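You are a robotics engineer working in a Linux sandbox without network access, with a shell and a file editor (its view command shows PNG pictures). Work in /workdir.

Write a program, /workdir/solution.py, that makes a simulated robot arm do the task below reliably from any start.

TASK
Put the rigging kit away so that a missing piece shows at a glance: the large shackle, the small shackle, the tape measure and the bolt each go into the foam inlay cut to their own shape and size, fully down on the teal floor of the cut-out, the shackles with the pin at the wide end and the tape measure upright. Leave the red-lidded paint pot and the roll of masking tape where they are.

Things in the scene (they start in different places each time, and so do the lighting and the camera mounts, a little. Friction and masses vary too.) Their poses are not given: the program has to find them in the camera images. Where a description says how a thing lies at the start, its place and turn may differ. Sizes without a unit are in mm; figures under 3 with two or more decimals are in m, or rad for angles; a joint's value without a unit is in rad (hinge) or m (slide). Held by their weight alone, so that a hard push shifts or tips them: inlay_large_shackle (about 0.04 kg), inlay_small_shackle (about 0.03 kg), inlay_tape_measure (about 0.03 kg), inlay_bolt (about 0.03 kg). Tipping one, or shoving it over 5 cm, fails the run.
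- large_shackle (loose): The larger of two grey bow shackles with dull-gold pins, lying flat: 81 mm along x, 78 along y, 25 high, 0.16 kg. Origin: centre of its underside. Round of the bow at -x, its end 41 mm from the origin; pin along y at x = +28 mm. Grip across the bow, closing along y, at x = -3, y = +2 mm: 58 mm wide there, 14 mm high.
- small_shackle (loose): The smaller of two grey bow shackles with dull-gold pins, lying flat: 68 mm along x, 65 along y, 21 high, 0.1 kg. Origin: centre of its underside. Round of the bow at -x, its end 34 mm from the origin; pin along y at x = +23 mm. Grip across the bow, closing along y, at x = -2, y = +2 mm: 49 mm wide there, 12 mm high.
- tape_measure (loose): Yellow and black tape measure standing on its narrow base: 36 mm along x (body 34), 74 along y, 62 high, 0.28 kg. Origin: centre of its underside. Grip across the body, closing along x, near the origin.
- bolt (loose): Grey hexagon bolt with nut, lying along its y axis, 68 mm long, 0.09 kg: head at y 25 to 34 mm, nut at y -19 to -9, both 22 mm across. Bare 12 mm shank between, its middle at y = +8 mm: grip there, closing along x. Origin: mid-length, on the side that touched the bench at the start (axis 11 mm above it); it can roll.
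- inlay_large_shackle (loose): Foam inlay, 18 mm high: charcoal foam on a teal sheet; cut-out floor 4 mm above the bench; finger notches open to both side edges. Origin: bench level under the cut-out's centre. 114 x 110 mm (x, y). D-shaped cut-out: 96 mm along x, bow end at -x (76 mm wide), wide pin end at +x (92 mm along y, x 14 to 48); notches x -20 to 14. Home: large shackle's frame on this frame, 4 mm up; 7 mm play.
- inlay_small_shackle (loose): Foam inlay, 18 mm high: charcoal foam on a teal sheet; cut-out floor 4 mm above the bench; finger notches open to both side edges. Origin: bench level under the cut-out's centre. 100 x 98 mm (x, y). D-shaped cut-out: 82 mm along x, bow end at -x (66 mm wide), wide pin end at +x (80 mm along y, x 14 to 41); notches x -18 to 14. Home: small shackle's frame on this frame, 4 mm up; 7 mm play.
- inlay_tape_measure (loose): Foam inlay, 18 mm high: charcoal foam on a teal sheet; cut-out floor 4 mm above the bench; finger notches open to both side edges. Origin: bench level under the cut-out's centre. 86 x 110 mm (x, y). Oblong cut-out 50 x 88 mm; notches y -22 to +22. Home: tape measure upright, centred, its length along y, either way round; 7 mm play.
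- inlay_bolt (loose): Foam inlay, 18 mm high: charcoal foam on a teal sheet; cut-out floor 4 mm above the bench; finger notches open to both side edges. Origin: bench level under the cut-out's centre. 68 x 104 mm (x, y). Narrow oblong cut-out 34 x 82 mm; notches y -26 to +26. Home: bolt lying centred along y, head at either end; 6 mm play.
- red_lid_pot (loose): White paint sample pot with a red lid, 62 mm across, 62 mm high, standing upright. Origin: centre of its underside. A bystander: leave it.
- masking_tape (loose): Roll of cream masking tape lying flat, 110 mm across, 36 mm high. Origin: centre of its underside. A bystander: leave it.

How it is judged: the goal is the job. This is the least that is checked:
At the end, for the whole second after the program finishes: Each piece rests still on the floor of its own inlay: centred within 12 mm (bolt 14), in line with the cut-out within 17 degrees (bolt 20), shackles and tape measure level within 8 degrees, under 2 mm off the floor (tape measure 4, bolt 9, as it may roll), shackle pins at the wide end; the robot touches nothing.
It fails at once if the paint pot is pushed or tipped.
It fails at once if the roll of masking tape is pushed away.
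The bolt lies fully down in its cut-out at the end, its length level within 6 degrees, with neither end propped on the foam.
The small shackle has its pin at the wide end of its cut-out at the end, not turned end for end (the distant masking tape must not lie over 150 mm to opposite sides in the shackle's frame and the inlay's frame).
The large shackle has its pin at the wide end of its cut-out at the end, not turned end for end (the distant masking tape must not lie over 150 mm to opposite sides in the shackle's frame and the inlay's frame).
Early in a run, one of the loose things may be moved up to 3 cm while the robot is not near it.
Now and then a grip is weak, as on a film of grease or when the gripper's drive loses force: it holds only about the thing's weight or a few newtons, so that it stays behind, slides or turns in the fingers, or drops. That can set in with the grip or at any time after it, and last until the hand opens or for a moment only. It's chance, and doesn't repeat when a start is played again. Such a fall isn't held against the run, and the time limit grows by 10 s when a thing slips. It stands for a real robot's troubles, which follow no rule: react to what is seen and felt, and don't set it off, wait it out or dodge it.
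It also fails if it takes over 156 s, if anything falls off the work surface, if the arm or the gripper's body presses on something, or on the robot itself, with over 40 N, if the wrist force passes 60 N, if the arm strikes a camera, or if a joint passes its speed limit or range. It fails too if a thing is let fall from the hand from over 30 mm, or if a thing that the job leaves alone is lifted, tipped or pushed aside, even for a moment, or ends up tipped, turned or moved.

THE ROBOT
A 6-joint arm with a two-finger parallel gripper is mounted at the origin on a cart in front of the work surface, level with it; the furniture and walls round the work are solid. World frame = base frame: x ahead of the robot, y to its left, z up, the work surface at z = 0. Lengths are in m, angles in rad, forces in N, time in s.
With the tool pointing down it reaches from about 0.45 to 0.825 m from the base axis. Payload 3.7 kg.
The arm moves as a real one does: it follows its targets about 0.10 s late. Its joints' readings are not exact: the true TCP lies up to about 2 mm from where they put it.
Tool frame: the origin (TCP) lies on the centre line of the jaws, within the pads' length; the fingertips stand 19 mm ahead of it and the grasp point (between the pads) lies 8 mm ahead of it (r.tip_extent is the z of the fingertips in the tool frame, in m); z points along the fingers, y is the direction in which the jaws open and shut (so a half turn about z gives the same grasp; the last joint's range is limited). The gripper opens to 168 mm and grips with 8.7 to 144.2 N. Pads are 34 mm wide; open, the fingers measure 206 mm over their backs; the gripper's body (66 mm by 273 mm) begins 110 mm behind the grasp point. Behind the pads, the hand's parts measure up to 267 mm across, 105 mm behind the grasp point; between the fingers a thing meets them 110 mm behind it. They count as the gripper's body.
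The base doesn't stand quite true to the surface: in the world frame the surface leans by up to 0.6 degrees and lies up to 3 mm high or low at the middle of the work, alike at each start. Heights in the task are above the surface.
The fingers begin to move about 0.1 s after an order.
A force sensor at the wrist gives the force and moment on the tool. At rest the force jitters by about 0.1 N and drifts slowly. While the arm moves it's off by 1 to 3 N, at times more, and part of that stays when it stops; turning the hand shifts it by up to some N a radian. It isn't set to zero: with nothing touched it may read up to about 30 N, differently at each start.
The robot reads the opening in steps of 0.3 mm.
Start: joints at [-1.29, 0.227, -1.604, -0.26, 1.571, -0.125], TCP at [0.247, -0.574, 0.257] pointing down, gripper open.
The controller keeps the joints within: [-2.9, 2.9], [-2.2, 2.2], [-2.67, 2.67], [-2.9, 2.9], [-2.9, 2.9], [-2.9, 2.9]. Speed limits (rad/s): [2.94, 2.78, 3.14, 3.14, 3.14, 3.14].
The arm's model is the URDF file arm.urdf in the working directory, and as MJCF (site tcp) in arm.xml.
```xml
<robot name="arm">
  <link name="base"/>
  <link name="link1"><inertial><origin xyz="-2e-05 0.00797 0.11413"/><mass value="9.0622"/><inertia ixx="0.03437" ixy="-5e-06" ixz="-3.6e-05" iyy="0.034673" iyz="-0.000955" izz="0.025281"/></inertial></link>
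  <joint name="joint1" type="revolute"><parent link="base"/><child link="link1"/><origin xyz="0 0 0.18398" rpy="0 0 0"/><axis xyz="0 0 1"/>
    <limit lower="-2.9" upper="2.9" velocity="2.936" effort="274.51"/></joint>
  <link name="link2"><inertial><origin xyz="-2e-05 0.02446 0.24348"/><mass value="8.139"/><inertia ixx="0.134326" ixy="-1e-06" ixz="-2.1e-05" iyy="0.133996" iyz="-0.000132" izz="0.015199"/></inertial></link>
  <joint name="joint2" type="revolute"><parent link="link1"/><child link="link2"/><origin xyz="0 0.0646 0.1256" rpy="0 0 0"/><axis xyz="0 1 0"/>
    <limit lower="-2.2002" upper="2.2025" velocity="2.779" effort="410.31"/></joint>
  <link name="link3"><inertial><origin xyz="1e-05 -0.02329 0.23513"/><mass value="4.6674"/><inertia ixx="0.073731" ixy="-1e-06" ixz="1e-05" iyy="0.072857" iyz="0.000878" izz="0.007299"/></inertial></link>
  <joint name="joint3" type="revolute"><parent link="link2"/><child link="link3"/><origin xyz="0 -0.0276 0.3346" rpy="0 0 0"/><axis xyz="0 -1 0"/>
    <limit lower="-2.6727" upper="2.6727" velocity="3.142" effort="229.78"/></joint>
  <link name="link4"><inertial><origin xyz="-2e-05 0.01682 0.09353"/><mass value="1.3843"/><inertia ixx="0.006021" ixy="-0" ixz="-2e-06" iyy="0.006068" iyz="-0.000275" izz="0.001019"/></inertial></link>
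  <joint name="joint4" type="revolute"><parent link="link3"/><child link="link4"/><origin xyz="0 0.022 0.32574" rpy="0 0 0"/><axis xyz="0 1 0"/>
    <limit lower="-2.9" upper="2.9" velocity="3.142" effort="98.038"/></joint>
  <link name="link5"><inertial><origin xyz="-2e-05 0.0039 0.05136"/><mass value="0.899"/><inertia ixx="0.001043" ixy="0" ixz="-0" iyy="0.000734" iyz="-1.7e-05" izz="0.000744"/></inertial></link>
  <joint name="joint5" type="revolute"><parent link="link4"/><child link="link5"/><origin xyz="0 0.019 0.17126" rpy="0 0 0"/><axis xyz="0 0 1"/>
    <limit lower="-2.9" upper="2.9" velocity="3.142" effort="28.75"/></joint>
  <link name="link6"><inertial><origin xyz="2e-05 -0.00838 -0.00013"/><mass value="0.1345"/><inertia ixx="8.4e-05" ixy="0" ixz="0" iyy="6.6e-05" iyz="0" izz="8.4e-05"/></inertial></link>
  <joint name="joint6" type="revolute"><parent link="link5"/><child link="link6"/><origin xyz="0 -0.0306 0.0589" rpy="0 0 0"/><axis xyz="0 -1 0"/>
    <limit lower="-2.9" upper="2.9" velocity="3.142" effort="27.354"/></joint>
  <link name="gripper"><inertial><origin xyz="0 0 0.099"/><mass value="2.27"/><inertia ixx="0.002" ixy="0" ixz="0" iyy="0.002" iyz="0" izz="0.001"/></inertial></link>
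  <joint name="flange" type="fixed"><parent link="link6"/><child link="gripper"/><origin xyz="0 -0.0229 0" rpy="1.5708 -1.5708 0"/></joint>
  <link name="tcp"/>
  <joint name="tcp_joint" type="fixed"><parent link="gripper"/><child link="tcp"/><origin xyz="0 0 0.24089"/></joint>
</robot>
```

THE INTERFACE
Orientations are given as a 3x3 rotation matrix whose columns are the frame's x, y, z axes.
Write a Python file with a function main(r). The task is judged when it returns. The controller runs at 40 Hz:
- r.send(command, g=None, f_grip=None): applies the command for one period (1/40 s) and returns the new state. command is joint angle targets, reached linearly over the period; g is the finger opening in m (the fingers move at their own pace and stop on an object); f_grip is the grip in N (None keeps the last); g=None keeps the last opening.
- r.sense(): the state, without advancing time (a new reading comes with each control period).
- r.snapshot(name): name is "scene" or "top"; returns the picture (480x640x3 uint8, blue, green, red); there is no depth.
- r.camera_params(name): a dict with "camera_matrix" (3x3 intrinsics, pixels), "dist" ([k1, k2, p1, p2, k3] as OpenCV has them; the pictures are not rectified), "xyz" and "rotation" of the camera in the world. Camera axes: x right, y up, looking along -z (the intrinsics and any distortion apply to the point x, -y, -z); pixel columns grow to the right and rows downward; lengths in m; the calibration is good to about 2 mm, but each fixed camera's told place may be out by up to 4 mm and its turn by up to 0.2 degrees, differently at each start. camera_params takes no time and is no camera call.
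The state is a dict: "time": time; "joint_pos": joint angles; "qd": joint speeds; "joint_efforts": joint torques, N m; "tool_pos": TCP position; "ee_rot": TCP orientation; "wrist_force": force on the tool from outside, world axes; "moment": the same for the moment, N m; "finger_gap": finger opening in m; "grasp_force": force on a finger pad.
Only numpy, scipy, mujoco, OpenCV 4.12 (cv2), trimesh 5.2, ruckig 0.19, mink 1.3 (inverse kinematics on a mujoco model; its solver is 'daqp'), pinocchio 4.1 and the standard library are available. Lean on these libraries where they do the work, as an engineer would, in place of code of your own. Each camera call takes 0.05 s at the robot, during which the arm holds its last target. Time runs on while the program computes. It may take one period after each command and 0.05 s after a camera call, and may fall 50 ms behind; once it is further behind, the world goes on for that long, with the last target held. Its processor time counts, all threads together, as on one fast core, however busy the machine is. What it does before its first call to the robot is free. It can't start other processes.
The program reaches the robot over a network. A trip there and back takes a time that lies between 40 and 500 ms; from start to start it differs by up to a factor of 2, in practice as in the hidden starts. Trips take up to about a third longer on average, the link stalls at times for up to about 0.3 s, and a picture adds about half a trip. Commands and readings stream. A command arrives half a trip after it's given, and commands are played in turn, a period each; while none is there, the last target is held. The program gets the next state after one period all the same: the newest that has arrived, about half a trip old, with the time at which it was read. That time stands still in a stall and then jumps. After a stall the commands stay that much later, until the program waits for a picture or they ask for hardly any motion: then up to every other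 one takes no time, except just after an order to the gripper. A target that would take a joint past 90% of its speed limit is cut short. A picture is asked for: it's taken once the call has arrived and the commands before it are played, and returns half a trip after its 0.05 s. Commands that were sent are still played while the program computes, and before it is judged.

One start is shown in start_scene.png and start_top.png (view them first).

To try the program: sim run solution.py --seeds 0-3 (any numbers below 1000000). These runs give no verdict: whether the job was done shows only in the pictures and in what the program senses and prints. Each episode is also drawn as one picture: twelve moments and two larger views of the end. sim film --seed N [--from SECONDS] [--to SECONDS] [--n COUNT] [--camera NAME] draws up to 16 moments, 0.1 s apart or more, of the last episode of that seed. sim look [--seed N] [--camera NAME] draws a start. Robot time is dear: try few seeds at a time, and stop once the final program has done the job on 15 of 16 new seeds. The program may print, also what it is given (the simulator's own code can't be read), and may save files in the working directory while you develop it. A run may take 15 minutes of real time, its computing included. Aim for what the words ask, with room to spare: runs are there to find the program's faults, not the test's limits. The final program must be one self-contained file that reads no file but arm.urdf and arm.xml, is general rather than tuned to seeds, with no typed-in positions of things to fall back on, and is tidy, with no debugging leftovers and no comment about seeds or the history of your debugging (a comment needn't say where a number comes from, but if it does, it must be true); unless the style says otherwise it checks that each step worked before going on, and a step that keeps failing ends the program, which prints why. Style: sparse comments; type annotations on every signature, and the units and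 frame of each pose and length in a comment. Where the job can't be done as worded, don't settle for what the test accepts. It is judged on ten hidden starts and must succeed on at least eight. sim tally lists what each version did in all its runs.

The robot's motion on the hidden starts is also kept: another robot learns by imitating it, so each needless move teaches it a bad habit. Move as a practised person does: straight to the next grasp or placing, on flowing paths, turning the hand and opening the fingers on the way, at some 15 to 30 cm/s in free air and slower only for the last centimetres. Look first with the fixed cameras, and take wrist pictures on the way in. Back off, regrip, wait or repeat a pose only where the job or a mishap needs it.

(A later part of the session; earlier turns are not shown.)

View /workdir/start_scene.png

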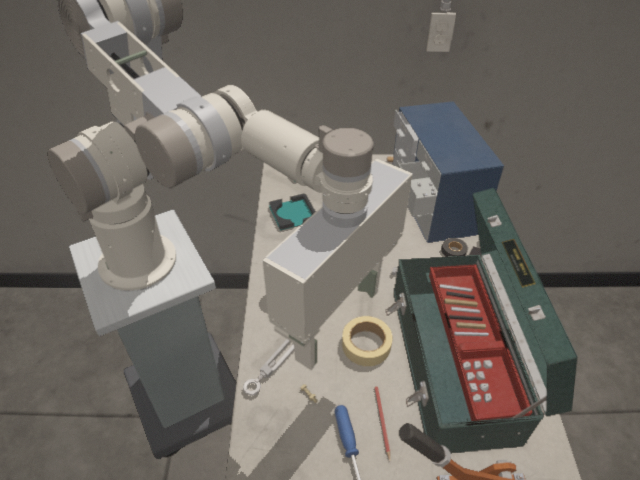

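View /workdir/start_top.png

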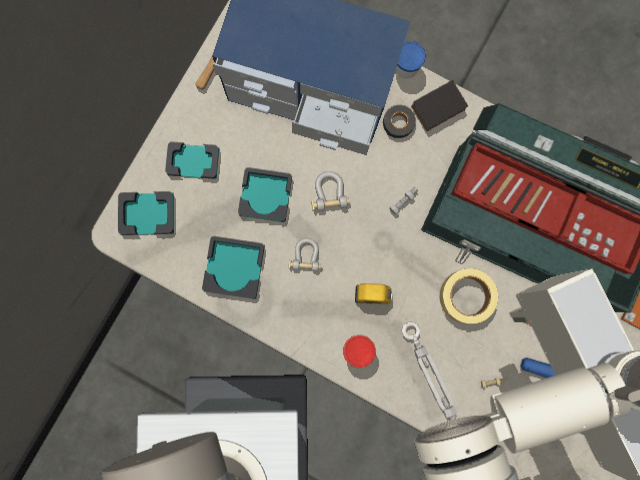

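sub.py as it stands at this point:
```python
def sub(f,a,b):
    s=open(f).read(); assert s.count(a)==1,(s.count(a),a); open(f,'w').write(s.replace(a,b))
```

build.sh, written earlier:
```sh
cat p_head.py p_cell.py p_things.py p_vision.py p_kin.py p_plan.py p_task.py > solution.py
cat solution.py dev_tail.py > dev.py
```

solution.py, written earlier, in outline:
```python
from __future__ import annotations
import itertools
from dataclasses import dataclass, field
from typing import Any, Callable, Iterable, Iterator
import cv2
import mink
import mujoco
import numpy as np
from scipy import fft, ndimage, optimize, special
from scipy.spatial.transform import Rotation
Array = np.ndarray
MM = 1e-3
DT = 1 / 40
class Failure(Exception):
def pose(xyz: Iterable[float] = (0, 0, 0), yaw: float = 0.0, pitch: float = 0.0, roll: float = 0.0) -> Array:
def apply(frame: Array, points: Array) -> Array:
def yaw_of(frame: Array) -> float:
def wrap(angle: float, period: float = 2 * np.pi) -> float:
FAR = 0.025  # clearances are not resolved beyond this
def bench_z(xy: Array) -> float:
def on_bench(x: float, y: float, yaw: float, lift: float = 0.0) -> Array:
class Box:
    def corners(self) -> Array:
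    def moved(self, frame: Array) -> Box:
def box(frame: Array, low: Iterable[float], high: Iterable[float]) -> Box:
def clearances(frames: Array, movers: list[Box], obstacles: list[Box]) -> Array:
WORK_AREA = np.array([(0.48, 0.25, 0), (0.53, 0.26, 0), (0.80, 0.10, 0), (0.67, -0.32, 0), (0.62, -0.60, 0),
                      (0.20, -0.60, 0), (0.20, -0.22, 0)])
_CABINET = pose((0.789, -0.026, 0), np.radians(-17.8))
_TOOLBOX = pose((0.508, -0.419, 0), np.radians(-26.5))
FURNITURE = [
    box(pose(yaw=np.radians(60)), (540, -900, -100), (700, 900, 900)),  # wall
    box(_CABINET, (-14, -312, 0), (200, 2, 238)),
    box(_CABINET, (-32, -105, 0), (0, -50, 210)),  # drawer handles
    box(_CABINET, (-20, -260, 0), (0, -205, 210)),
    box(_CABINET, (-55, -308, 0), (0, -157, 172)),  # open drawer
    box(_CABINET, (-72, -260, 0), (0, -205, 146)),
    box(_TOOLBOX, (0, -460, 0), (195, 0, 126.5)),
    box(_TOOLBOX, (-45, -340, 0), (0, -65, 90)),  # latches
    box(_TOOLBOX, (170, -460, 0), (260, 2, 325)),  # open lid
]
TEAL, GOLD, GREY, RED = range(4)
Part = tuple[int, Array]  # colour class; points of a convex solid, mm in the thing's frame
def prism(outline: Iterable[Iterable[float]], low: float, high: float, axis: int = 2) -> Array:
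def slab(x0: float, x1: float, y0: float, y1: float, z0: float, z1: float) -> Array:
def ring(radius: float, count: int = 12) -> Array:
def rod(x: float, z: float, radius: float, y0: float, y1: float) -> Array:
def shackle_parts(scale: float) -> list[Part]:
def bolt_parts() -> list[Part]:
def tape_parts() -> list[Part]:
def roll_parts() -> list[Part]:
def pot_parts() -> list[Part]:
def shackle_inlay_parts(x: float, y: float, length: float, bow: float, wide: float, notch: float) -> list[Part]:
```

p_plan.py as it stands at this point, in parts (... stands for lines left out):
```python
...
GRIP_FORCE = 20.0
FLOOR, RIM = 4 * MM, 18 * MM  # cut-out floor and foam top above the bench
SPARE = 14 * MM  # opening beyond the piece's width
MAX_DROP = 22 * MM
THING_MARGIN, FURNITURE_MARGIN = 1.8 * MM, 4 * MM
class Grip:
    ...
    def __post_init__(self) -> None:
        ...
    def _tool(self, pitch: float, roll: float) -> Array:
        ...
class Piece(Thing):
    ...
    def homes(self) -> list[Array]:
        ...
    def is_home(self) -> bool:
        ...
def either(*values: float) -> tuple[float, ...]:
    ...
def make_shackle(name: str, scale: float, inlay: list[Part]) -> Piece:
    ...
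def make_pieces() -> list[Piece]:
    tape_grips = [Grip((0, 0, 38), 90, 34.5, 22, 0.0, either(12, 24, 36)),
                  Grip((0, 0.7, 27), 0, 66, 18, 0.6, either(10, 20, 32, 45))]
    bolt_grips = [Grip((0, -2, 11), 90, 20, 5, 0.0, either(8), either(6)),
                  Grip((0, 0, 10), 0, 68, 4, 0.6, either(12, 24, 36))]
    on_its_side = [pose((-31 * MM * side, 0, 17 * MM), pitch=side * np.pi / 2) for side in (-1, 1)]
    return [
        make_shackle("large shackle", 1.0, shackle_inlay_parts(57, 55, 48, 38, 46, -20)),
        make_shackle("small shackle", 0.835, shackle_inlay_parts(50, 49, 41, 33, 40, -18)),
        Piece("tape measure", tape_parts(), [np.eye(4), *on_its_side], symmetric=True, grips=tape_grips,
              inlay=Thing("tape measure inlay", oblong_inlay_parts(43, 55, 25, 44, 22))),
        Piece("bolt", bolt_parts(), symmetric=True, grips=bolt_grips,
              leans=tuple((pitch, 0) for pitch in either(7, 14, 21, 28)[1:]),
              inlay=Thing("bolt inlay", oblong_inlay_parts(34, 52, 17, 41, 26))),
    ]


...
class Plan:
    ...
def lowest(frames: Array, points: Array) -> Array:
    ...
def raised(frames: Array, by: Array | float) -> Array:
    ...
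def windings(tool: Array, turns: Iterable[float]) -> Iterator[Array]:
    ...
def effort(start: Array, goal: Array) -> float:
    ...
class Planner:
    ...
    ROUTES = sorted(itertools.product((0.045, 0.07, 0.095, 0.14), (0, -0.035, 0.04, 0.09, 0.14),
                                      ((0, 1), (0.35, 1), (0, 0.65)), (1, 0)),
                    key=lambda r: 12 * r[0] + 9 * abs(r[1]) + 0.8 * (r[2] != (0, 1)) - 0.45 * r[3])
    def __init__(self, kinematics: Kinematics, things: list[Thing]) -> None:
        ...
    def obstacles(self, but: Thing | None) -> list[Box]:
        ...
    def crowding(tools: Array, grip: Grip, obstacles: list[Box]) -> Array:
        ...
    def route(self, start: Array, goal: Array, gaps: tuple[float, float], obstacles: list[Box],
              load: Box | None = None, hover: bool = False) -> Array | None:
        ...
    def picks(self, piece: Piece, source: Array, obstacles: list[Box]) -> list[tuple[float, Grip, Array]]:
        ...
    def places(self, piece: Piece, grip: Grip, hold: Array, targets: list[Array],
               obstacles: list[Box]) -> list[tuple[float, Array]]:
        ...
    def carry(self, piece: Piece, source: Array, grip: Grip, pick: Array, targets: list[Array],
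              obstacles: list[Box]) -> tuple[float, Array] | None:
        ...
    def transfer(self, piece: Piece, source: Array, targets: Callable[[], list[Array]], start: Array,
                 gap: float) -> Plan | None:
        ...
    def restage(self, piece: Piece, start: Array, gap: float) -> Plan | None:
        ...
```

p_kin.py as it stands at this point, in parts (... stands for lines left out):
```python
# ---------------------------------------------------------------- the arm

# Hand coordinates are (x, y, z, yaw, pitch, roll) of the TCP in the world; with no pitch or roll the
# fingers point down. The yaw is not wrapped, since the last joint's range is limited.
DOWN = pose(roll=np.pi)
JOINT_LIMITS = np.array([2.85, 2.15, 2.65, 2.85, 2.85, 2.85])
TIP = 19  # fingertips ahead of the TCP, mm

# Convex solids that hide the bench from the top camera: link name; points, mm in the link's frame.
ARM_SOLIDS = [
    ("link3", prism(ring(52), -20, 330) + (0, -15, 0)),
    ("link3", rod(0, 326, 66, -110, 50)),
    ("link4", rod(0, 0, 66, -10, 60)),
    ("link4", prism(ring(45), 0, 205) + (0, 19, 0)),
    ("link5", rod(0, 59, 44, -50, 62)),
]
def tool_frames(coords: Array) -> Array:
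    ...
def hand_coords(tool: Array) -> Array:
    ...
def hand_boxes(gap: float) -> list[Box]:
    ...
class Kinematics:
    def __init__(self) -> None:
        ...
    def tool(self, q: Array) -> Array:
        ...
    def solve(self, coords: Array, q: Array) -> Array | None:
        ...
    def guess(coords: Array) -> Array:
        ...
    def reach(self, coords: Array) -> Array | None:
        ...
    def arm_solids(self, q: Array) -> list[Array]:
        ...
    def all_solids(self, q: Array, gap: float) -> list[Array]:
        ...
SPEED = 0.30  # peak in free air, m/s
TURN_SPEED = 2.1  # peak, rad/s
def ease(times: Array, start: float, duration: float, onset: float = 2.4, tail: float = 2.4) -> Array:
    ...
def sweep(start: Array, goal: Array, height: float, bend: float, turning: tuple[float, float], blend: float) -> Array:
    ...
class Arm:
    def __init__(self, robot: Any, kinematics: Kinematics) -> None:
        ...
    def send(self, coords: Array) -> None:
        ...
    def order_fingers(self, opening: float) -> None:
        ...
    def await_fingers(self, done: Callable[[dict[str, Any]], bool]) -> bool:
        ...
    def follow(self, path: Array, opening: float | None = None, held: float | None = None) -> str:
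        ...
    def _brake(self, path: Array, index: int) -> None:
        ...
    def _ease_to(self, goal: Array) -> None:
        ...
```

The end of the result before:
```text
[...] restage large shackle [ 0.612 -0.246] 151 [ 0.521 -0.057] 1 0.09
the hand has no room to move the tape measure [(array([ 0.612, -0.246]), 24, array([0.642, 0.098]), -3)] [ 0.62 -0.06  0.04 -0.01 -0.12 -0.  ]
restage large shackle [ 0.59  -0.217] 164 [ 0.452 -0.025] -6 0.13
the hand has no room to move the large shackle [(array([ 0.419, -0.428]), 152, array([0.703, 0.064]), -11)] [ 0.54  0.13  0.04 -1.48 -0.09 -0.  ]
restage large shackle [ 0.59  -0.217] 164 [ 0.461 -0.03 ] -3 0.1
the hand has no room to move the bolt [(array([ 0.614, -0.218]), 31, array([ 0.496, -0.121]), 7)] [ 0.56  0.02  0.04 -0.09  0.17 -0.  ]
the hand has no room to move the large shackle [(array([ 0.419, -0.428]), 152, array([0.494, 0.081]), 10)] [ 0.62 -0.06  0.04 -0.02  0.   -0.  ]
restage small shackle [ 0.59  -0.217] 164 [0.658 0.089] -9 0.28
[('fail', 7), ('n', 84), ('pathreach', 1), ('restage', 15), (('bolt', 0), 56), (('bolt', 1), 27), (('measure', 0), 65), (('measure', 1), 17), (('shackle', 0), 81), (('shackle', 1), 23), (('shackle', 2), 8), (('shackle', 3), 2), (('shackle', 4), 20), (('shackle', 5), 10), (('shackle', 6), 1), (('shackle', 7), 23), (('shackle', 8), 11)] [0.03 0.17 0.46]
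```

```bash
cd /workdir; python - <<'E'
from sub import sub
sub('p_plan.py','68, 4, 0.6, either(12, 24, 36))','68, 4, 0.6, either(12, 24, 36), either(4))')
sub('p_plan.py','either(8), either(6))','either(8), either(5, 10))')
sub('p_plan.py','''             Grip(pin,''','''             *(Grip(bow, skew, 57 * scale, 3, 0.7, either(10, 20, 32)) for skew in (-8, 8)),
             Grip(pin,''')
sub('p_kin.py','z > 0.17','z > 0.132')
sub('p_kin.py','2.85, 2.85, 2.85]','2.85, 2.85, 2.87]')
E
cat > dev_tail.py <<'E'


import pickle, os, time as _time
_look, _move, _follow, _send = Job.look, Job.move, Arm.follow, Arm.send
LOG = []; SHOTS = []
def _l(self, held=None):
    t0 = self.robot.sense()['time']; old = {t: t.frame for t in self.things}; c = _time.process_time()
    snap = self.robot.snapshot
    class W:
        def __getattr__(s, n): return getattr(R0[0], n)
        def snapshot(s, n):
            im = snap(n); SHOTS.append((im, R0[0].sense())); return im
    R0 = [self.robot]; self.robot = W(); _look(self, held); self.robot = R0[0]
    s = ''
    for t in self.things:
        if t.frame is not None and old[t] is not None and np.linalg.norm(t.frame[:2, 3] - old[t][:2, 3]) > .004: s += ' [%s moved %.0f]' % (t.name, 1e3 * np.linalg.norm(t.frame[:2, 3] - old[t][:2, 3]))
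        if t.seen < 0 and t is not held: s += ' ?' + t.name
    if s: print('  look %.1f' % t0, s)
def _m(self, plan):
    p = plan.piece
    print('%.1f %s grip %d at %s %s' % (self.robot.sense()['time'], p.name, p.grips.index(plan.grip), p.frame[:2, 3].round(3), np.degrees(plan.approach[-1][3:]).round()), '' if plan.targets == p.homes else 'RESTAGE', end=' ')
    n = len(LOG); _move(self, plan); L = LOG[n:]
    g = [s['finger_gap'] for c, s in L if s['grasp_force'] > 15]; F = np.array([s['wrist_force'] for c, s in L])
    tips = lowest(np.array([np.r_[np.c_[s['ee_rot'], s['tool_pos']], [[0, 0, 0, 1]]] for c, s in L]), plan.grip.fingers)
    print('gap %s/%.1f mintip %.1f endtip %.1f F %.0f lean %s' % (np.round(np.array(g[2:3] + g[-3:-2]) * 1e3, 1), plan.grip.width, tips.min() * 1e3, tips[-20:].min() * 1e3, np.linalg.norm(F - F[0], axis=1).max(), np.degrees(self.arm.coords[4:]).round()))
def _f(self, *a, **k):
    o = _follow(self, *a, **k)
    if o != 'done': print('  follow', o, self.state['time'], self.coords.round(3))
    return o
def _s(self, c): _send(self, c); LOG.append((c, self.state))
Job.look, Job.move, Arm.follow, Arm.send = _l, _m, _f, _s
def main(r):
    j = Job(r)
    try: j.run(); print('DONE %.1f' % r.sense()['time'])
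    except Failure as e: print('STOPPED', e)
    finally: pickle.dump((LOG, SHOTS, r.camera_params('top')), open('data/run_%.5f.pkl' % r.camera_params('top')['xyz'][0], 'wb'))
    for p in j.pieces:
        if p.frame is not None:
            rel = np.linalg.inv(p.inlay.frame) @ p.frame; print('   %s %s %.1f' % (p.name[:5], (rel[:2, 3] * 1e3).round(1), np.degrees(wrap(yaw_of(rel), np.pi))), end='')
    print('  id %.5f' % r.camera_params('top')['xyz'][0])
E
sh build.sh; export OMP_NUM_THREADS=1; for i in 1 2 3; do python t6.py $i 100 > data/o$i.txt 2>&1 & done; wait; grep -hv ^restage data/o?.txt; sim run dev.py --seeds 0-1
```

```text
the hand has no room to move the large shackle [(array([ 0.419, -0.428]), 152, array([0.562, 0.145]), -9)] [ 0.43 -0.04  0.04 -1.7  -0.09  0.  ]
the hand has no room to move the tape measure [(array([ 0.39 , -0.314]), -6, array([ 0.65 , -0.138]), 6)] [ 0.63  0.05  0.03  1.57  0.   -0.  ]
the hand has no room to move the large shackle [(array([ 0.419, -0.428]), 152, array([0.499, 0.099]), -10)] [ 0.44 -0.07  0.04  1.44  0.09 -0.  ]
the hand has no room to move the tape measure [(array([ 0.379, -0.31 ]), -3, array([ 0.659, -0.113]), 6)] [ 0.62  0.04  0.04  0.    0.   -0.  ]
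the hand has no room to move the tape measure [(array([ 0.385, -0.318]), 55, array([ 0.659, -0.113]), 6)] [ 0.52  0.14  0.04  0.74  0.   -0.  ]
the hand has no room to move the tape measure [(array([ 0.419, -0.428]), -3, array([ 0.659, -0.113]), 6)] [ 0.48 -0.02  0.04 -1.76 -0.09  0.  ]
the hand has no room to move the large shackle [(array([ 0.419, -0.428]), 152, array([ 0.437, -0.069]), -8)] [ 0.64  0.1   0.05 -0.06 -0.37 -0.  ]
[('fail', 7), ('n', 78), ('pathreach', 2), ('restage', 3), (('bolt', 0), 48), (('bolt', 1), 30), (('measure', 0), 51), (('measure', 1), 23), (('shackle', 0), 86), (('shackle', 1), 4), (('shackle', 10), 4), (('shackle', 2), 3), (('shackle', 3), 11), (('shackle', 4), 10), (('shackle', 5), 5), (('shackle', 6), 10), (('shackle', 7), 6), (('shackle', 8), 1), (('shackle', 9), 16)] [0.04 0.17 0.58]
the hand has no room to move the tape measure [(array([ 0.386, -0.307]), 3, array([ 0.659, -0.113]), 6)] [ 0.51 -0.03  0.04 -0.19  0.   -0.  ]
the hand has no room to move the tape measure [(array([ 0.485, -0.292]), -6, array([ 0.659, -0.113]), 6)] [ 0.52  0.15  0.04  1.42  0.   -0.  ]
the hand has no room to move the tape measure [(array([ 0.612, -0.246]), 24, array([ 0.659, -0.113]), 6)] [ 0.63  0.05  0.04  0.    0.   -0.  ]
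the hand has no room to move the large shackle [(array([ 0.419, -0.428]), 152, array([ 0.459, -0.087]), -2)] [ 0.64 -0.05  0.04 -0.02  0.   -0.  ]
the hand has no room to move the small shackle [(array([ 0.628, -0.257]), -152, array([ 0.459, -0.087]), -2)] [ 0.62 -0.06  0.05 -0.02 -0.17 -0.  ]
the hand has no room to move the tape measure [(array([ 0.612, -0.246]), 24, array([0.562, 0.149]), 174)] [ 0.69  0.07  0.04 -1.75  0.   -0.  ]
the hand has no room to move the tape measure [(array([ 0.53 , -0.196]), 33, array([ 0.659, -0.113]), 6)] [ 0.64  0.06  0.03 -1.57  0.   -0.  ]
the hand has no room to move the tape measure [(array([ 0.613, -0.269]), 3, array([ 0.659, -0.113]), 6)] [ 0.52  0.14  0.04 -2.4   0.   -0.  ]
[('fail', 8), ('n', 81), ('restage', 6), (('bolt', 0), 46), (('bolt', 1), 35), (('measure', 0), 46), (('measure', 1), 29), (('shackle', 0), 82), (('shackle', 1), 10), (('shackle', 10), 4), (('shackle', 2), 2), (('shackle', 3), 8), (('shackle', 4), 16), (('shackle', 5), 6), (('shackle', 6), 11), (('shackle', 7), 5), (('shackle', 8), 1), (('shackle', 9), 21)] [0.04 0.13 0.36]
the hand has no room to move the large shackle [(array([ 0.419, -0.428]), 152, array([ 0.547, -0.055]), 1)] [ 0.68 -0.02  0.05 -0.1  -0.37 -0.  ]
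the hand has no room to move the tape measure [(array([ 0.613, -0.269]), 3, array([ 0.659, -0.113]), 6)] [ 0.52  0.12  0.04 -2.57 -0.1  -0.  ]
the hand has no room to move the tape measure [(array([ 0.612, -0.246]), 24, array([0.642, 0.098]), -3)] [ 0.62 -0.06  0.04 -0.01 -0.12 -0.  ]
the hand has no room to move the large shackle [(array([ 0.419, -0.428]), 152, array([0.703, 0.064]), -11)] [ 0.54  0.13  0.04 -1.48 -0.09 -0.  ]
the hand has no room to move the bolt [(array([ 0.614, -0.218]), 31, array([ 0.496, -0.121]), 7)] [ 0.53  0.01  0.04  0.8   0.   -0.  ]
the hand has no room to move the large shackle [(array([ 0.419, -0.428]), 152, array([0.494, 0.081]), 10)] [ 0.62 -0.06  0.04 -0.02  0.   -0.  ]
[('fail', 6), ('n', 84), ('pathreach', 1), ('restage', 5), (('bolt', 0), 56), (('bolt', 1), 27), (('measure', 0), 65), (('measure', 1), 17), (('shackle', 0), 81), (('shackle', 1), 13), (('shackle', 10), 5), (('shackle', 2), 4), (('shackle', 3), 14), (('shackle', 4), 7), (('shackle', 5), 2), (('shackle', 6), 17), (('shackle', 7), 5), (('shackle', 8), 1), (('shackle', 9), 21)] [0.04 0.14 0.46]
seed 0: ran (31.35 s, 1.42 s of it while the program computed)
  peaks (forces smoothed over 0.04 s; joint_speed as a share of its limit): {'wrist_N': 6.8, 'joint_speed': 0.69}
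  printed:
    2.8 large shackle grip 5 at [ 0.414 -0.354] [-94.  -6.   0.]    look 4.3  [small shackle moved 16]
    gap [86.4 86.4]/89.0 mintip 3.2 endtip 21.0 F 5 lean [-6. -0.]
    9.6 tape measure grip 1 at [ 0.53  -0.197] [ 33. -10.  -0.]  gap [66.2 66.2]/66.0 mintip 18.5 endtip 23.6 F 7 lean [-10.  -0.]
    15.5 bolt grip 0 at [ 0.493 -0.251] [-47.   0.   0.]  gap [18.5 18.5]/20.0 mintip 5.4 endtip 10.6 F 5 lean [0. 0.]
    21.2 small shackle grip 0 at [ 0.391 -0.177] [-99.   0.  -0.]    look 23.3  [bolt moved 6]
    gap [66. 66.]/66.8 mintip 3.4 endtip 21.0 F 7 lean [ 0. -0.]
      look 29.4  [small shackle moved 6]
    DONE 30.0
       large [2.2 2.3] -0.7   small [1.8 5.8] -1.5   tape  [-1.2 -3.2] -1.2   bolt [-5.5 -2.5] -3.0  id 0.33346
seed 1: ran (34.06 s, 1.49 s of it while the program computed)
  peaks (forces smoothed over 0.04 s; joint_speed as a share of its limit): {'wrist_N': 20.62, 'joint_speed': 0.79}
  printed:
    2.0 tape measure grip 0 at [ 0.386 -0.318] [-35.   0.   0.]    look 5.9  [large shackle moved 20]
      follow touched 8.3 [ 0.648  0.079  0.052 -1.556  0.    -0.   ]
    gap [34.8 33.9]/34.5 mintip 22.5 endtip 29.8 F 22 lean [ 0. -0.]
    8.7 bolt grip 0 at [ 0.579 -0.2  ] [-36.   0.   0.]    look 11.4  [tape measure moved 4]
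    gap [18.5 18.5]/20.0 mintip 5.3 endtip 7.2 F 5 lean [ 0. 21.]
    14.2 small shackle grip 0 at [ 0.45  -0.234] [-98.   0.  -0.]    look 16.6  [bolt moved 4]
    gap [66. 66.]/66.8 mintip -1.7 endtip 20.9 F 5 lean [ 0. -0.]
    20.9 large shackle grip 0 at [ 0.559 -0.305] [61. -5.  0.]    look 23.4  [small shackle moved 4]
    gap [75.6 75.6]/80.0 mintip 3.4 endtip 20.9 F 5 lean [-5. -0.]
      look 28.8  ?large shackle inlay ?large shackle
      look 29.9  ?large shackle inlay ?large shackle
      look 31.1  ?large shackle inlay ?large shackle
      look 32.2  ?large shackle inlay ?large shackle
    STOPPED the large shackle cannot be found any more
       small [-1.3  3.9] 0.6   tape  [3.5 4.2] 0.4   bolt [-0.2  1.5] -1.9  id 0.33572
seed 0 drawn, picture: /workdir/pics/film_36_0.png
seed 1 drawn, picture: /workdir/pics/film_36_1.png
2 run
```

View /workdir/pics/film_36_0.png

View /workdir/pics/film_36_1.png

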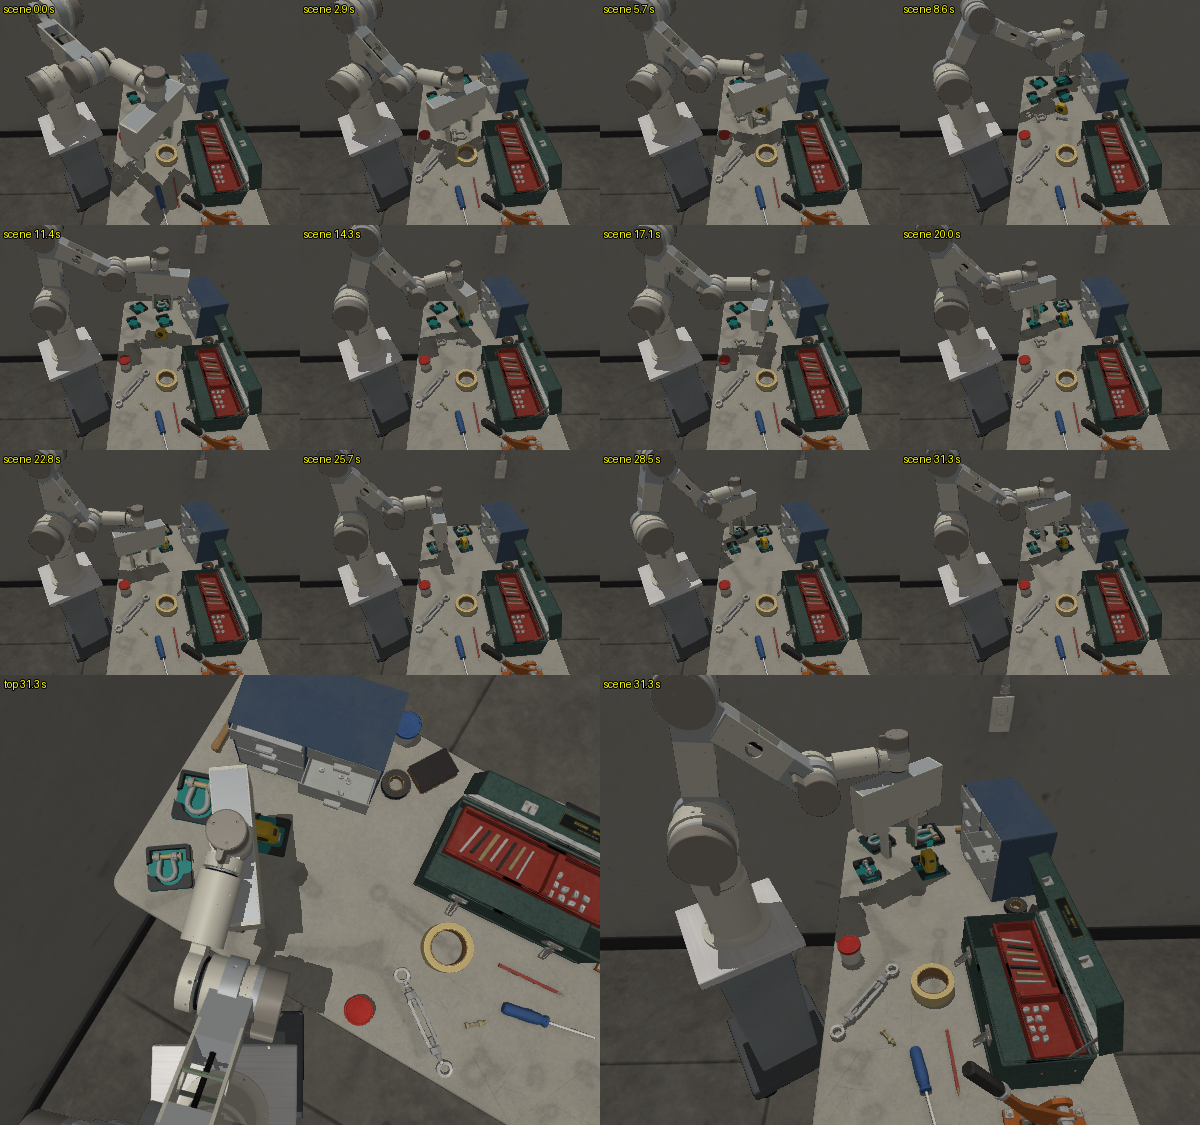

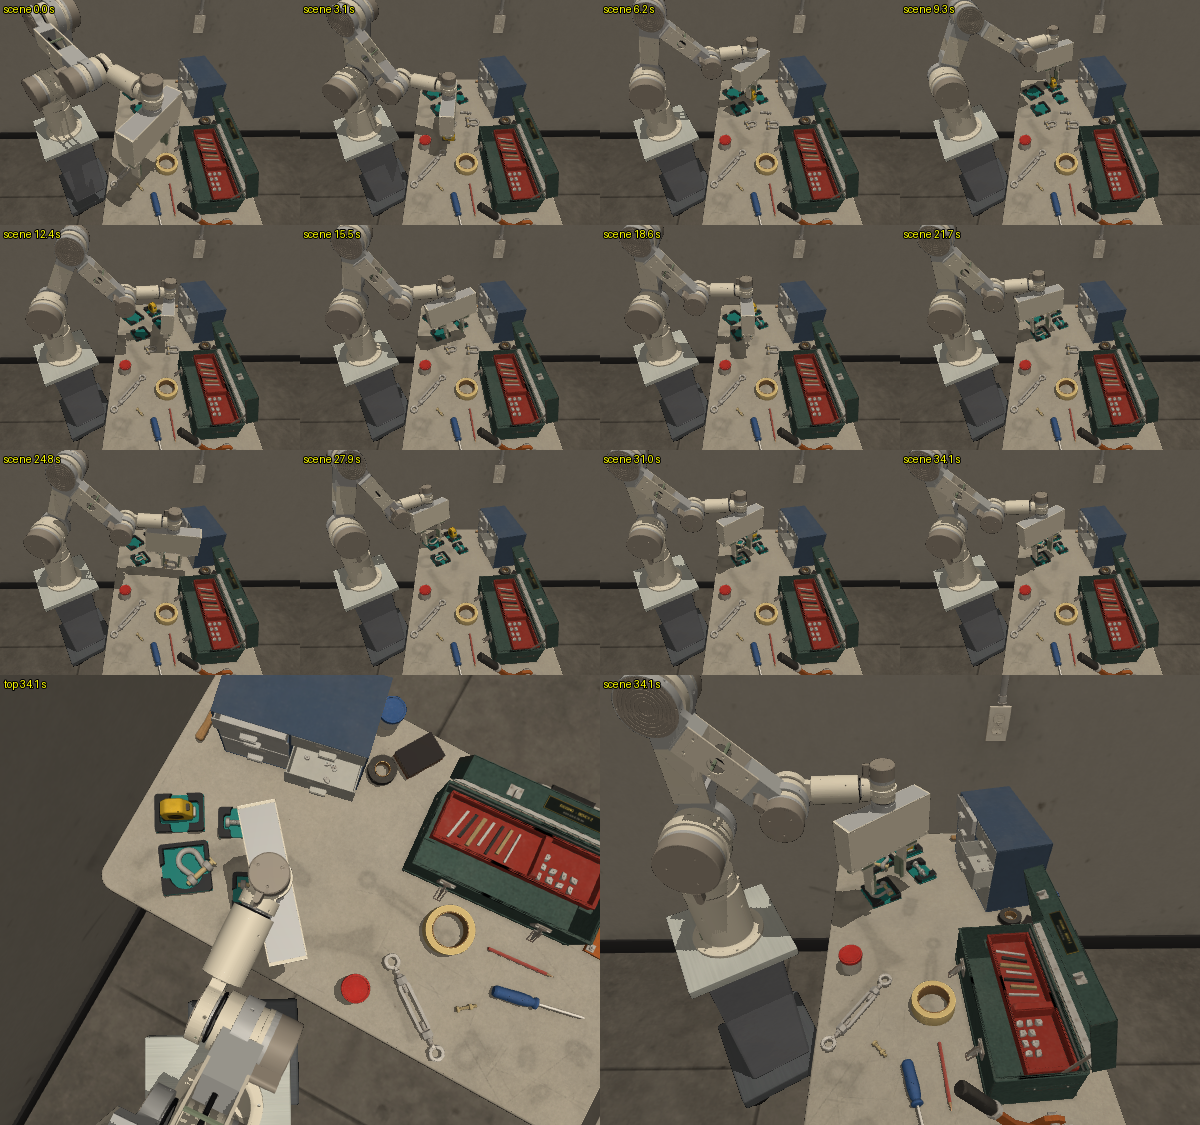

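```bash
cd /workdir; sim film --seed 1 --from 24 --to 29.5 --n 16; cat > t7.py <<'E'
import pickle,sys
from solution import *
L,S,c=pickle.load(open(f'data/run_{sys.argv[1]}.pkl','rb')); a,b=map(float,sys.argv[2:4])
for x,s in L[::int(sys.argv[4])]:
    if a<s['time']<b: print('%.2f'%s['time'],(x[:3]*1e3).round(),(s['tool_pos']*1e3).round(1),'%.1f %.1f'%(s['finger_gap']*1e3,s['grasp_force']),(s['wrist_force']-L[0][1]['wrist_force']).round(1),(s['ee_rot'].T@(s['moment']-L[0][1]['moment'])).round(2))
E
python t7.py 0.33572 23 28.5 4; python t7.py 0.33572 3 9 5; ls -t pics | head -2
```

```text
picture: /workdir/pics/part_1_1.png
23.04 [ 558. -307.   29.] [ 558.6 -307.    47.7] 94.1 0.0 [-0.2  1.7 -0.3] [-0.03 -0.41  0.21]
23.15 [ 558. -307.   26.] [ 558.2 -306.7   37.6] 94.1 0.0 [-0.4  1.5 -0.7] [-0.03 -0.42  0.21]
23.24 [ 558. -307.   25.] [ 557.9 -306.4   31.3] 94.1 0.0 [-0.3  1.7 -0.4] [-0.02 -0.43  0.22]
23.35 [ 558. -307.   25.] [ 558.  -306.4   27.2] 94.1 0.0 [-0.9  1.6 -0.2] [-0.04 -0.41  0.22]
23.45 [ 558. -307.   25.] [ 558.3 -306.6   26. ] 94.1 0.0 [-0.4  1.9 -0. ] [-0.04 -0.43  0.2 ]
23.88 [ 558. -307.   25.] [ 558.4 -307.    25.7] 75.6 21.9 [-0.9  2.4  3.3] [ 0.25 -0.4   0.24]
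23.98 [ 558. -307.   28.] [ 558.4 -307.    25.7] 75.6 21.9 [-0.9  2.5  3.9] [ 0.27 -0.38  0.23]
24.07 [ 558. -307.   37.] [ 558.4 -307.    25.6] 75.6 22.1 [-0.8  2.3  4.7] [ 0.21 -0.35  0.24]
24.18 [ 558. -307.   48.] [ 558.  -306.8   25.8] 75.6 21.7 [0.4 1.2 0.9] [-0.23 -0.48  0.2 ]
24.28 [ 558. -304.   62.] [ 556.6 -305.6   28.8] 75.6 21.2 [ 0.   1.5 -3.1] [-0.05 -0.47  0.22]
24.38 [ 557. -298.   74.] [ 556.3 -305.4   39. ] 75.6 21.2 [-0.8  1.6 -3.2] [-0.01 -0.47  0.21]
24.48 [ 555. -288.   83.] [ 557.2 -306.    54.1] 75.6 21.2 [ 0.4  1.4 -1.6] [-0.06 -0.52  0.18]
24.58 [ 553. -274.   86.] [ 557.7 -304.    69.4] 75.6 21.2 [-0.3  0.5 -0.7] [-0.18 -0.57  0.2 ]
24.68 [ 550. -256.   87.] [ 556.7 -296.6   81. ] 75.6 21.2 [ 0.3  1.1 -0.6] [-0.13 -0.53  0.2 ]
24.78 [ 546. -234.   87.] [ 554.6 -284.4   87.9] 75.6 21.2 [ 0.7  1.1 -1.6] [-0.13 -0.54  0.2 ]
24.88 [ 542. -210.   87.] [ 552.3 -268.2   90. ] 75.6 21.2 [ 0.2  0.6 -0.9] [-0.18 -0.52  0.23]
24.98 [ 538. -183.   87.] [ 548.7 -247.9   89. ] 75.6 21.2 [ 0.9 -0.1 -2.8] [-0.15 -0.5   0.24]
25.08 [ 533. -155.   87.] [ 544.7 -225.1   88.3] 75.6 21.2 [ 0.7  1.8 -0.6] [-0.05 -0.44  0.27]
25.18 [ 528. -125.   87.] [ 541.  -201.4   88.5] 75.6 21.2 [ 1.4  0.5 -1.5] [-0.23 -0.44  0.26]
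25.28 [524. -95.  87.] [ 536.6 -174.2   88.4] 75.6 21.2 [ 0.3  0.6 -1. ] [-0.16 -0.42  0.26]
25.38 [519. -66.  87.] [ 531.9 -145.    88.4] 75.6 21.1 [-0.7  2.2 -1.8] [-0.12 -0.38  0.24]
25.48 [514. -38.  87.] [ 527.2 -115.1   88.4] 75.6 21.1 [ 0.2 -0.  -1.6] [-0.09 -0.38  0.22]
25.57 [510. -11.  87.] [522.8 -87.6  88.3] 75.6 21.1 [-0.4  1.  -0.9] [-0.06 -0.37  0.19]
25.67 [506.  13.  87.] [518.5 -60.6  88.3] 75.6 21.1 [ 0.3  0.4 -2.8] [-0.08 -0.44  0.16]
25.78 [502.  34.  87.] [513.8 -27.9  88.7] 75.6 21.1 [-0.7  0.9 -2.9] [-0.03 -0.39  0.11]
25.88 [500.  52.  87.] [509.6  -1.9  88.8] 75.6 21.1 [ 1.9  1.6 -1.3] [ 0.06 -0.3   0.07]
25.98 [497.  65.  87.] [504.9  21.4  88. ] 75.6 21.2 [-1.3  1.7 -1.9] [-0.04 -0.44  0.05]
26.08 [496.  75.  84.] [501.6  41.4  88. ] 75.6 21.2 [ 2.1  1.7 -1.2] [ 0.01 -0.4   0.03]
26.18 [495.  81.  79.] [499.2  56.5  88. ] 75.6 21.2 [ 0.4  0.9 -2. ] [ 0.01 -0.43  0.01]
26.28 [495.  83.  72.] [497.4  70.   87.9] 75.6 21.2 [ 0.1  0.6 -1.4] [ 0.01 -0.42 -0.01]
26.38 [495.  83.  64.] [496.5  78.2  85.7] 75.6 21.2 [-0.8  1.  -0.8] [-0.   -0.41 -0.03]
26.48 [495.  83.  56.] [496.3  82.3  80.2] 75.6 21.2 [-0.3  1.3 -1.1] [ 0.   -0.4  -0.04]
26.57 [495.  83.  50.] [496.4  82.9  72.8] 75.6 21.2 [-0.1  0.2 -1.3] [ 0.05 -0.29 -0.04]
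26.68 [495.  83.  45.] [495.1  82.8  61.9] 75.6 21.2 [-0.6 -0.1 -1.7] [-0.02 -0.29 -0.06]
26.78 [495.  83.  43.] [494.6  82.7  53.8] 75.6 21.2 [-0.4 -0.  -1.6] [ 0.   -0.29 -0.04]
26.88 [495.  83.  42.] [494.4  82.6  47.7] 75.6 21.2 [-0.4  0.3 -1.6] [ 0.01 -0.28 -0.06]
26.98 [495.  83.  42.] [494.3  82.5  44. ] 75.6 21.2 [-0.3  0.2 -1.7] [ 0.01 -0.29 -0.07]
27.08 [495.  83.  42.] [494.5  82.5  42.5] 75.6 21.2 [-0.2 -0.1 -1.6] [ 0.01 -0.29 -0.06]
27.52 [495.  83.  42.] [494.8  82.5  42.1] 91.6 7.5 [-0.1 -0.2 -1. ] [ 0.01 -0.3  -0.04]
27.62 [495.  83.  45.] [494.7  82.5  42. ] 93.8 7.5 [-0.2 -0.1 -1. ] [-0.04 -0.28 -0.05]
27.73 [495.  83.  54.] [494.6  82.6  41.9] 93.8 7.5 [-0.3 -0.1 -1.1] [-0.03 -0.26 -0.05]
27.82 [494.  83.  67.] [494.2  82.6  41.9] 94.1 7.5 [ 0.  -0.1 -1.2] [ 0.06 -0.27 -0.05]
27.92 [493.  77.  82.] [492.   82.5  44.4] 94.1 7.2 [-1.  -0.2 -3.6] [-0.07 -0.32 -0.05]
28.02 [491.  63.  96.] [491.9  82.5  54.4] 94.1 5.8 [-0.1  0.2 -2.1] [-0.02 -0.29 -0.06]
28.12 [487.  41. 107.] [492.6  81.6  70.6] 94.1 3.7 [ 0.7  2.1 -0.4] [ 0.05 -0.47 -0.06]
28.22 [481.  14. 114.] [491.9  75.4  85.2] 94.1 2.7 [-0.1  3.5 -0.4] [ 0.03 -0.59 -0.05]
28.32 [476. -15. 115.] [490.2  59.6 100.4] 94.1 1.9 [ 0.4  1.4 -0.4] [-0.   -0.48 -0.07]
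28.43 [470. -44. 115.] [486.3  33.4 112.4] 94.1 0.0 [0.2 0.1 1.7] [ 0.06 -0.31 -0.06]
3.08 [ 386. -318.   50.] [ 386.5 -315.4   68. ] 48.6 0.0 [ 0.6  1.4 -1.3] [ 0.07 -0.06  0.12]
3.22 [ 386. -318.   45.] [ 386.7 -316.1   57.9] 48.6 0.0 [ 0.8  0.5 -0.4] [-0.05 -0.02  0.13]
3.34 [ 386. -318.   43.] [ 386.4 -316.5   49.6] 48.6 0.0 [-0.1  0.4 -0.9] [-0.04 -0.04  0.13]
3.46 [ 386. -318.   42.] [ 386.1 -316.8   44.6] 48.6 0.0 [ 0.3  0.4 -0.3] [-0.06 -0.03  0.14]
3.58 [ 386. -318.   42.] [ 386.2 -317.3   42.6] 48.6 0.0 [ 0.5  0.5 -0.6] [-0.06 -0.04  0.12]
4.09 [ 386. -318.   44.] [ 386.6 -317.9   42.6] 34.8 19.3 [-0.9  2.8  6.3] [ 0.2  -0.61  0.13]
4.20 [ 386. -318.   52.] [ 386.6 -317.9   42.6] 34.8 19.3 [-0.9  2.7  6.6] [ 0.18 -0.61  0.12]
4.34 [ 387. -317.   66.] [ 385.6 -316.8   42.8] 34.8 19.3 [ 0.7  0.2 -3.6] [-0.05  0.04  0.12]
4.47 [ 391. -310.   80.] [ 384.4 -315.3   49.7] 34.8 19.3 [ 0.2  0.9 -4.6] [-0.03 -0.08  0.12]
4.59 [ 401. -296.   90.] [ 385.7 -315.8   64.8] 34.8 19.3 [-0.1 -1.2 -2.3] [-0.23  0.01  0.14]
4.71 [ 414. -275.   93.] [ 389.9 -311.    79. ] 34.8 19.3 [ 0.2 -2.4 -2.5] [-0.27 -0.02  0.12]
4.83 [ 431. -249.   93.] [ 399.  -298.9   90.2] 34.8 19.3 [ 0.  -0.5 -1.1] [-0.17  0.01  0.1 ]
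4.97 [ 451. -219.   93.] [ 412.1 -279.2   93.9] 34.8 19.3 [-0.9 -2.3 -1.6] [-0.23  0.01  0.1 ]
5.09 [ 472. -188.   93.] [ 428.7 -253.2   93.5] 34.8 19.3 [-0.8  0.  -2.6] [-0.15 -0.02  0.09]
5.22 [ 492. -157.   93.] [ 448.3 -223.5   93.5] 34.8 19.3 [-0.   0.6 -3.3] [-0.07 -0.02  0.07]
5.33 [ 511. -129.   93.] [ 467.7 -194.1   93.5] 34.8 19.3 [-0.7 -0.6 -2.8] [-0.02 -0.02  0.06]
5.47 [ 526. -106.   93.] [ 489.5 -160.9   93.4] 34.8 19.3 [ 0.1  0.4 -2.8] [ 0.05 -0.03  0.04]
5.59 [537. -89.  93.] [ 508.2 -132.2   93.3] 34.8 19.3 [ 1.2  1.7 -3.3] [ 0.12 -0.07  0.03]
5.72 [544. -79.  93.] [ 523.9 -108.    93. ] 34.8 19.3 [-0.1  1.1 -4.1] [ 0.15 -0.08  0.01]
5.84 [546. -76.  93.] [535.6 -89.9  92.8] 34.8 19.3 [ 1.1  1.3 -2.8] [ 0.16 -0.1   0.02]
6.38 [548. -73.  93.] [545.8 -75.9  93. ] 34.8 19.3 [-0.2  0.1 -2.8] [ 0.01  0.01 -0.  ]
6.50 [556. -60.  93.] [545.8 -76.   92.8] 34.8 19.3 [-0.2 -0.1 -3. ] [-0.02  0.01  0.01]
6.62 [572. -37.  93.] [547.5 -74.   92.9] 34.8 19.3 [-1.1 -2.  -3.3] [-0.26  0.19 -0.  ]
6.75 [591.  -7.  93.] [556.1 -62.1  93.4] 34.8 19.3 [-0.8 -2.1 -2.3] [-0.24  0.2  -0.03]
6.87 [612.  24.  93.] [570.2 -41.   93.5] 34.8 19.3 [ 0.1 -0.7 -2.9] [-0.14  0.16 -0.05]
7.00 [630.  51.  92.] [590.8  -9.3  93.2] 33.9 20.0 [-1.7 -0.6 -4.4] [-0.14 -0.02 -0.04]
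7.12 [643.  71.  88.] [611.2  22.5  92.7] 33.9 20.0 [-0.6  2.2 -1.8] [ 0.1  -0.05 -0.06]
7.24 [648.  79.  79.] [628.3  49.   91.9] 33.9 20.0 [ 0.3  0.3 -3.3] [ 0.15 -0.15 -0.07]
7.38 [648.  79.  69.] [642.5  70.8  87.6] 33.9 20.0 [ 0.2  1.5 -1.8] [ 0.22 -0.23 -0.07]
7.50 [648.  79.  60.] [647.4  79.7  78.6] 33.9 20.0 [ 0.7  1.3 -1.9] [ 0.2  -0.22 -0.09]
7.62 [648.  79.  53.] [648.7  79.7  69.5] 33.9 20.0 [-0.8  0.  -2.9] [ 0.07  0.   -0.09]
7.75 [648.  79.  49.] [648.6  78.9  60.6] 33.9 20.0 [-0.7 -1.1 -2.5] [ 0.04  0.05 -0.09]
7.87 [648.  79.  48.] [648.4  78.8  53.8] 33.9 20.0 [-0.7 -0.1 -3.4] [ 0.06  0.02 -0.11]
7.98 [648.  79.  48.] [649.4  78.8  50.7] 33.9 20.0 [-4.7  0.2 19.7] [-1.48  0.24 -0.04]
8.12 [648.  79.  50.] [650.6  78.7  50.7] 33.9 20.0 [-4.5 -0.1 20.2] [-1.52  0.29 -0.03]
8.25 [648.  79.  52.] [650.7  78.7  50.7] 33.9 20.0 [-4.4 -0.3 19.4] [-1.38  0.33 -0.05]
8.73 [648.  79.  52.] [648.5  78.7  52.2] 47.7 0.0 [-0.3 -0.2 -0.1] [ 0.04  0.01 -0.09]
8.86 [648.  79.  57.] [648.4  78.9  52.2] 48.3 0.0 [-0.5 -0.3  0. ] [ 0.06 -0.   -0.09]
8.97 [648.  79.  67.] [648.2  79.1  52.1] 48.6 0.0 [-0.5 -0.2 -0.3] [ 0.06 -0.   -0.1 ]
part_1_1.png
film_36_1.png
```

View /workdir/pics/part_1_1.png

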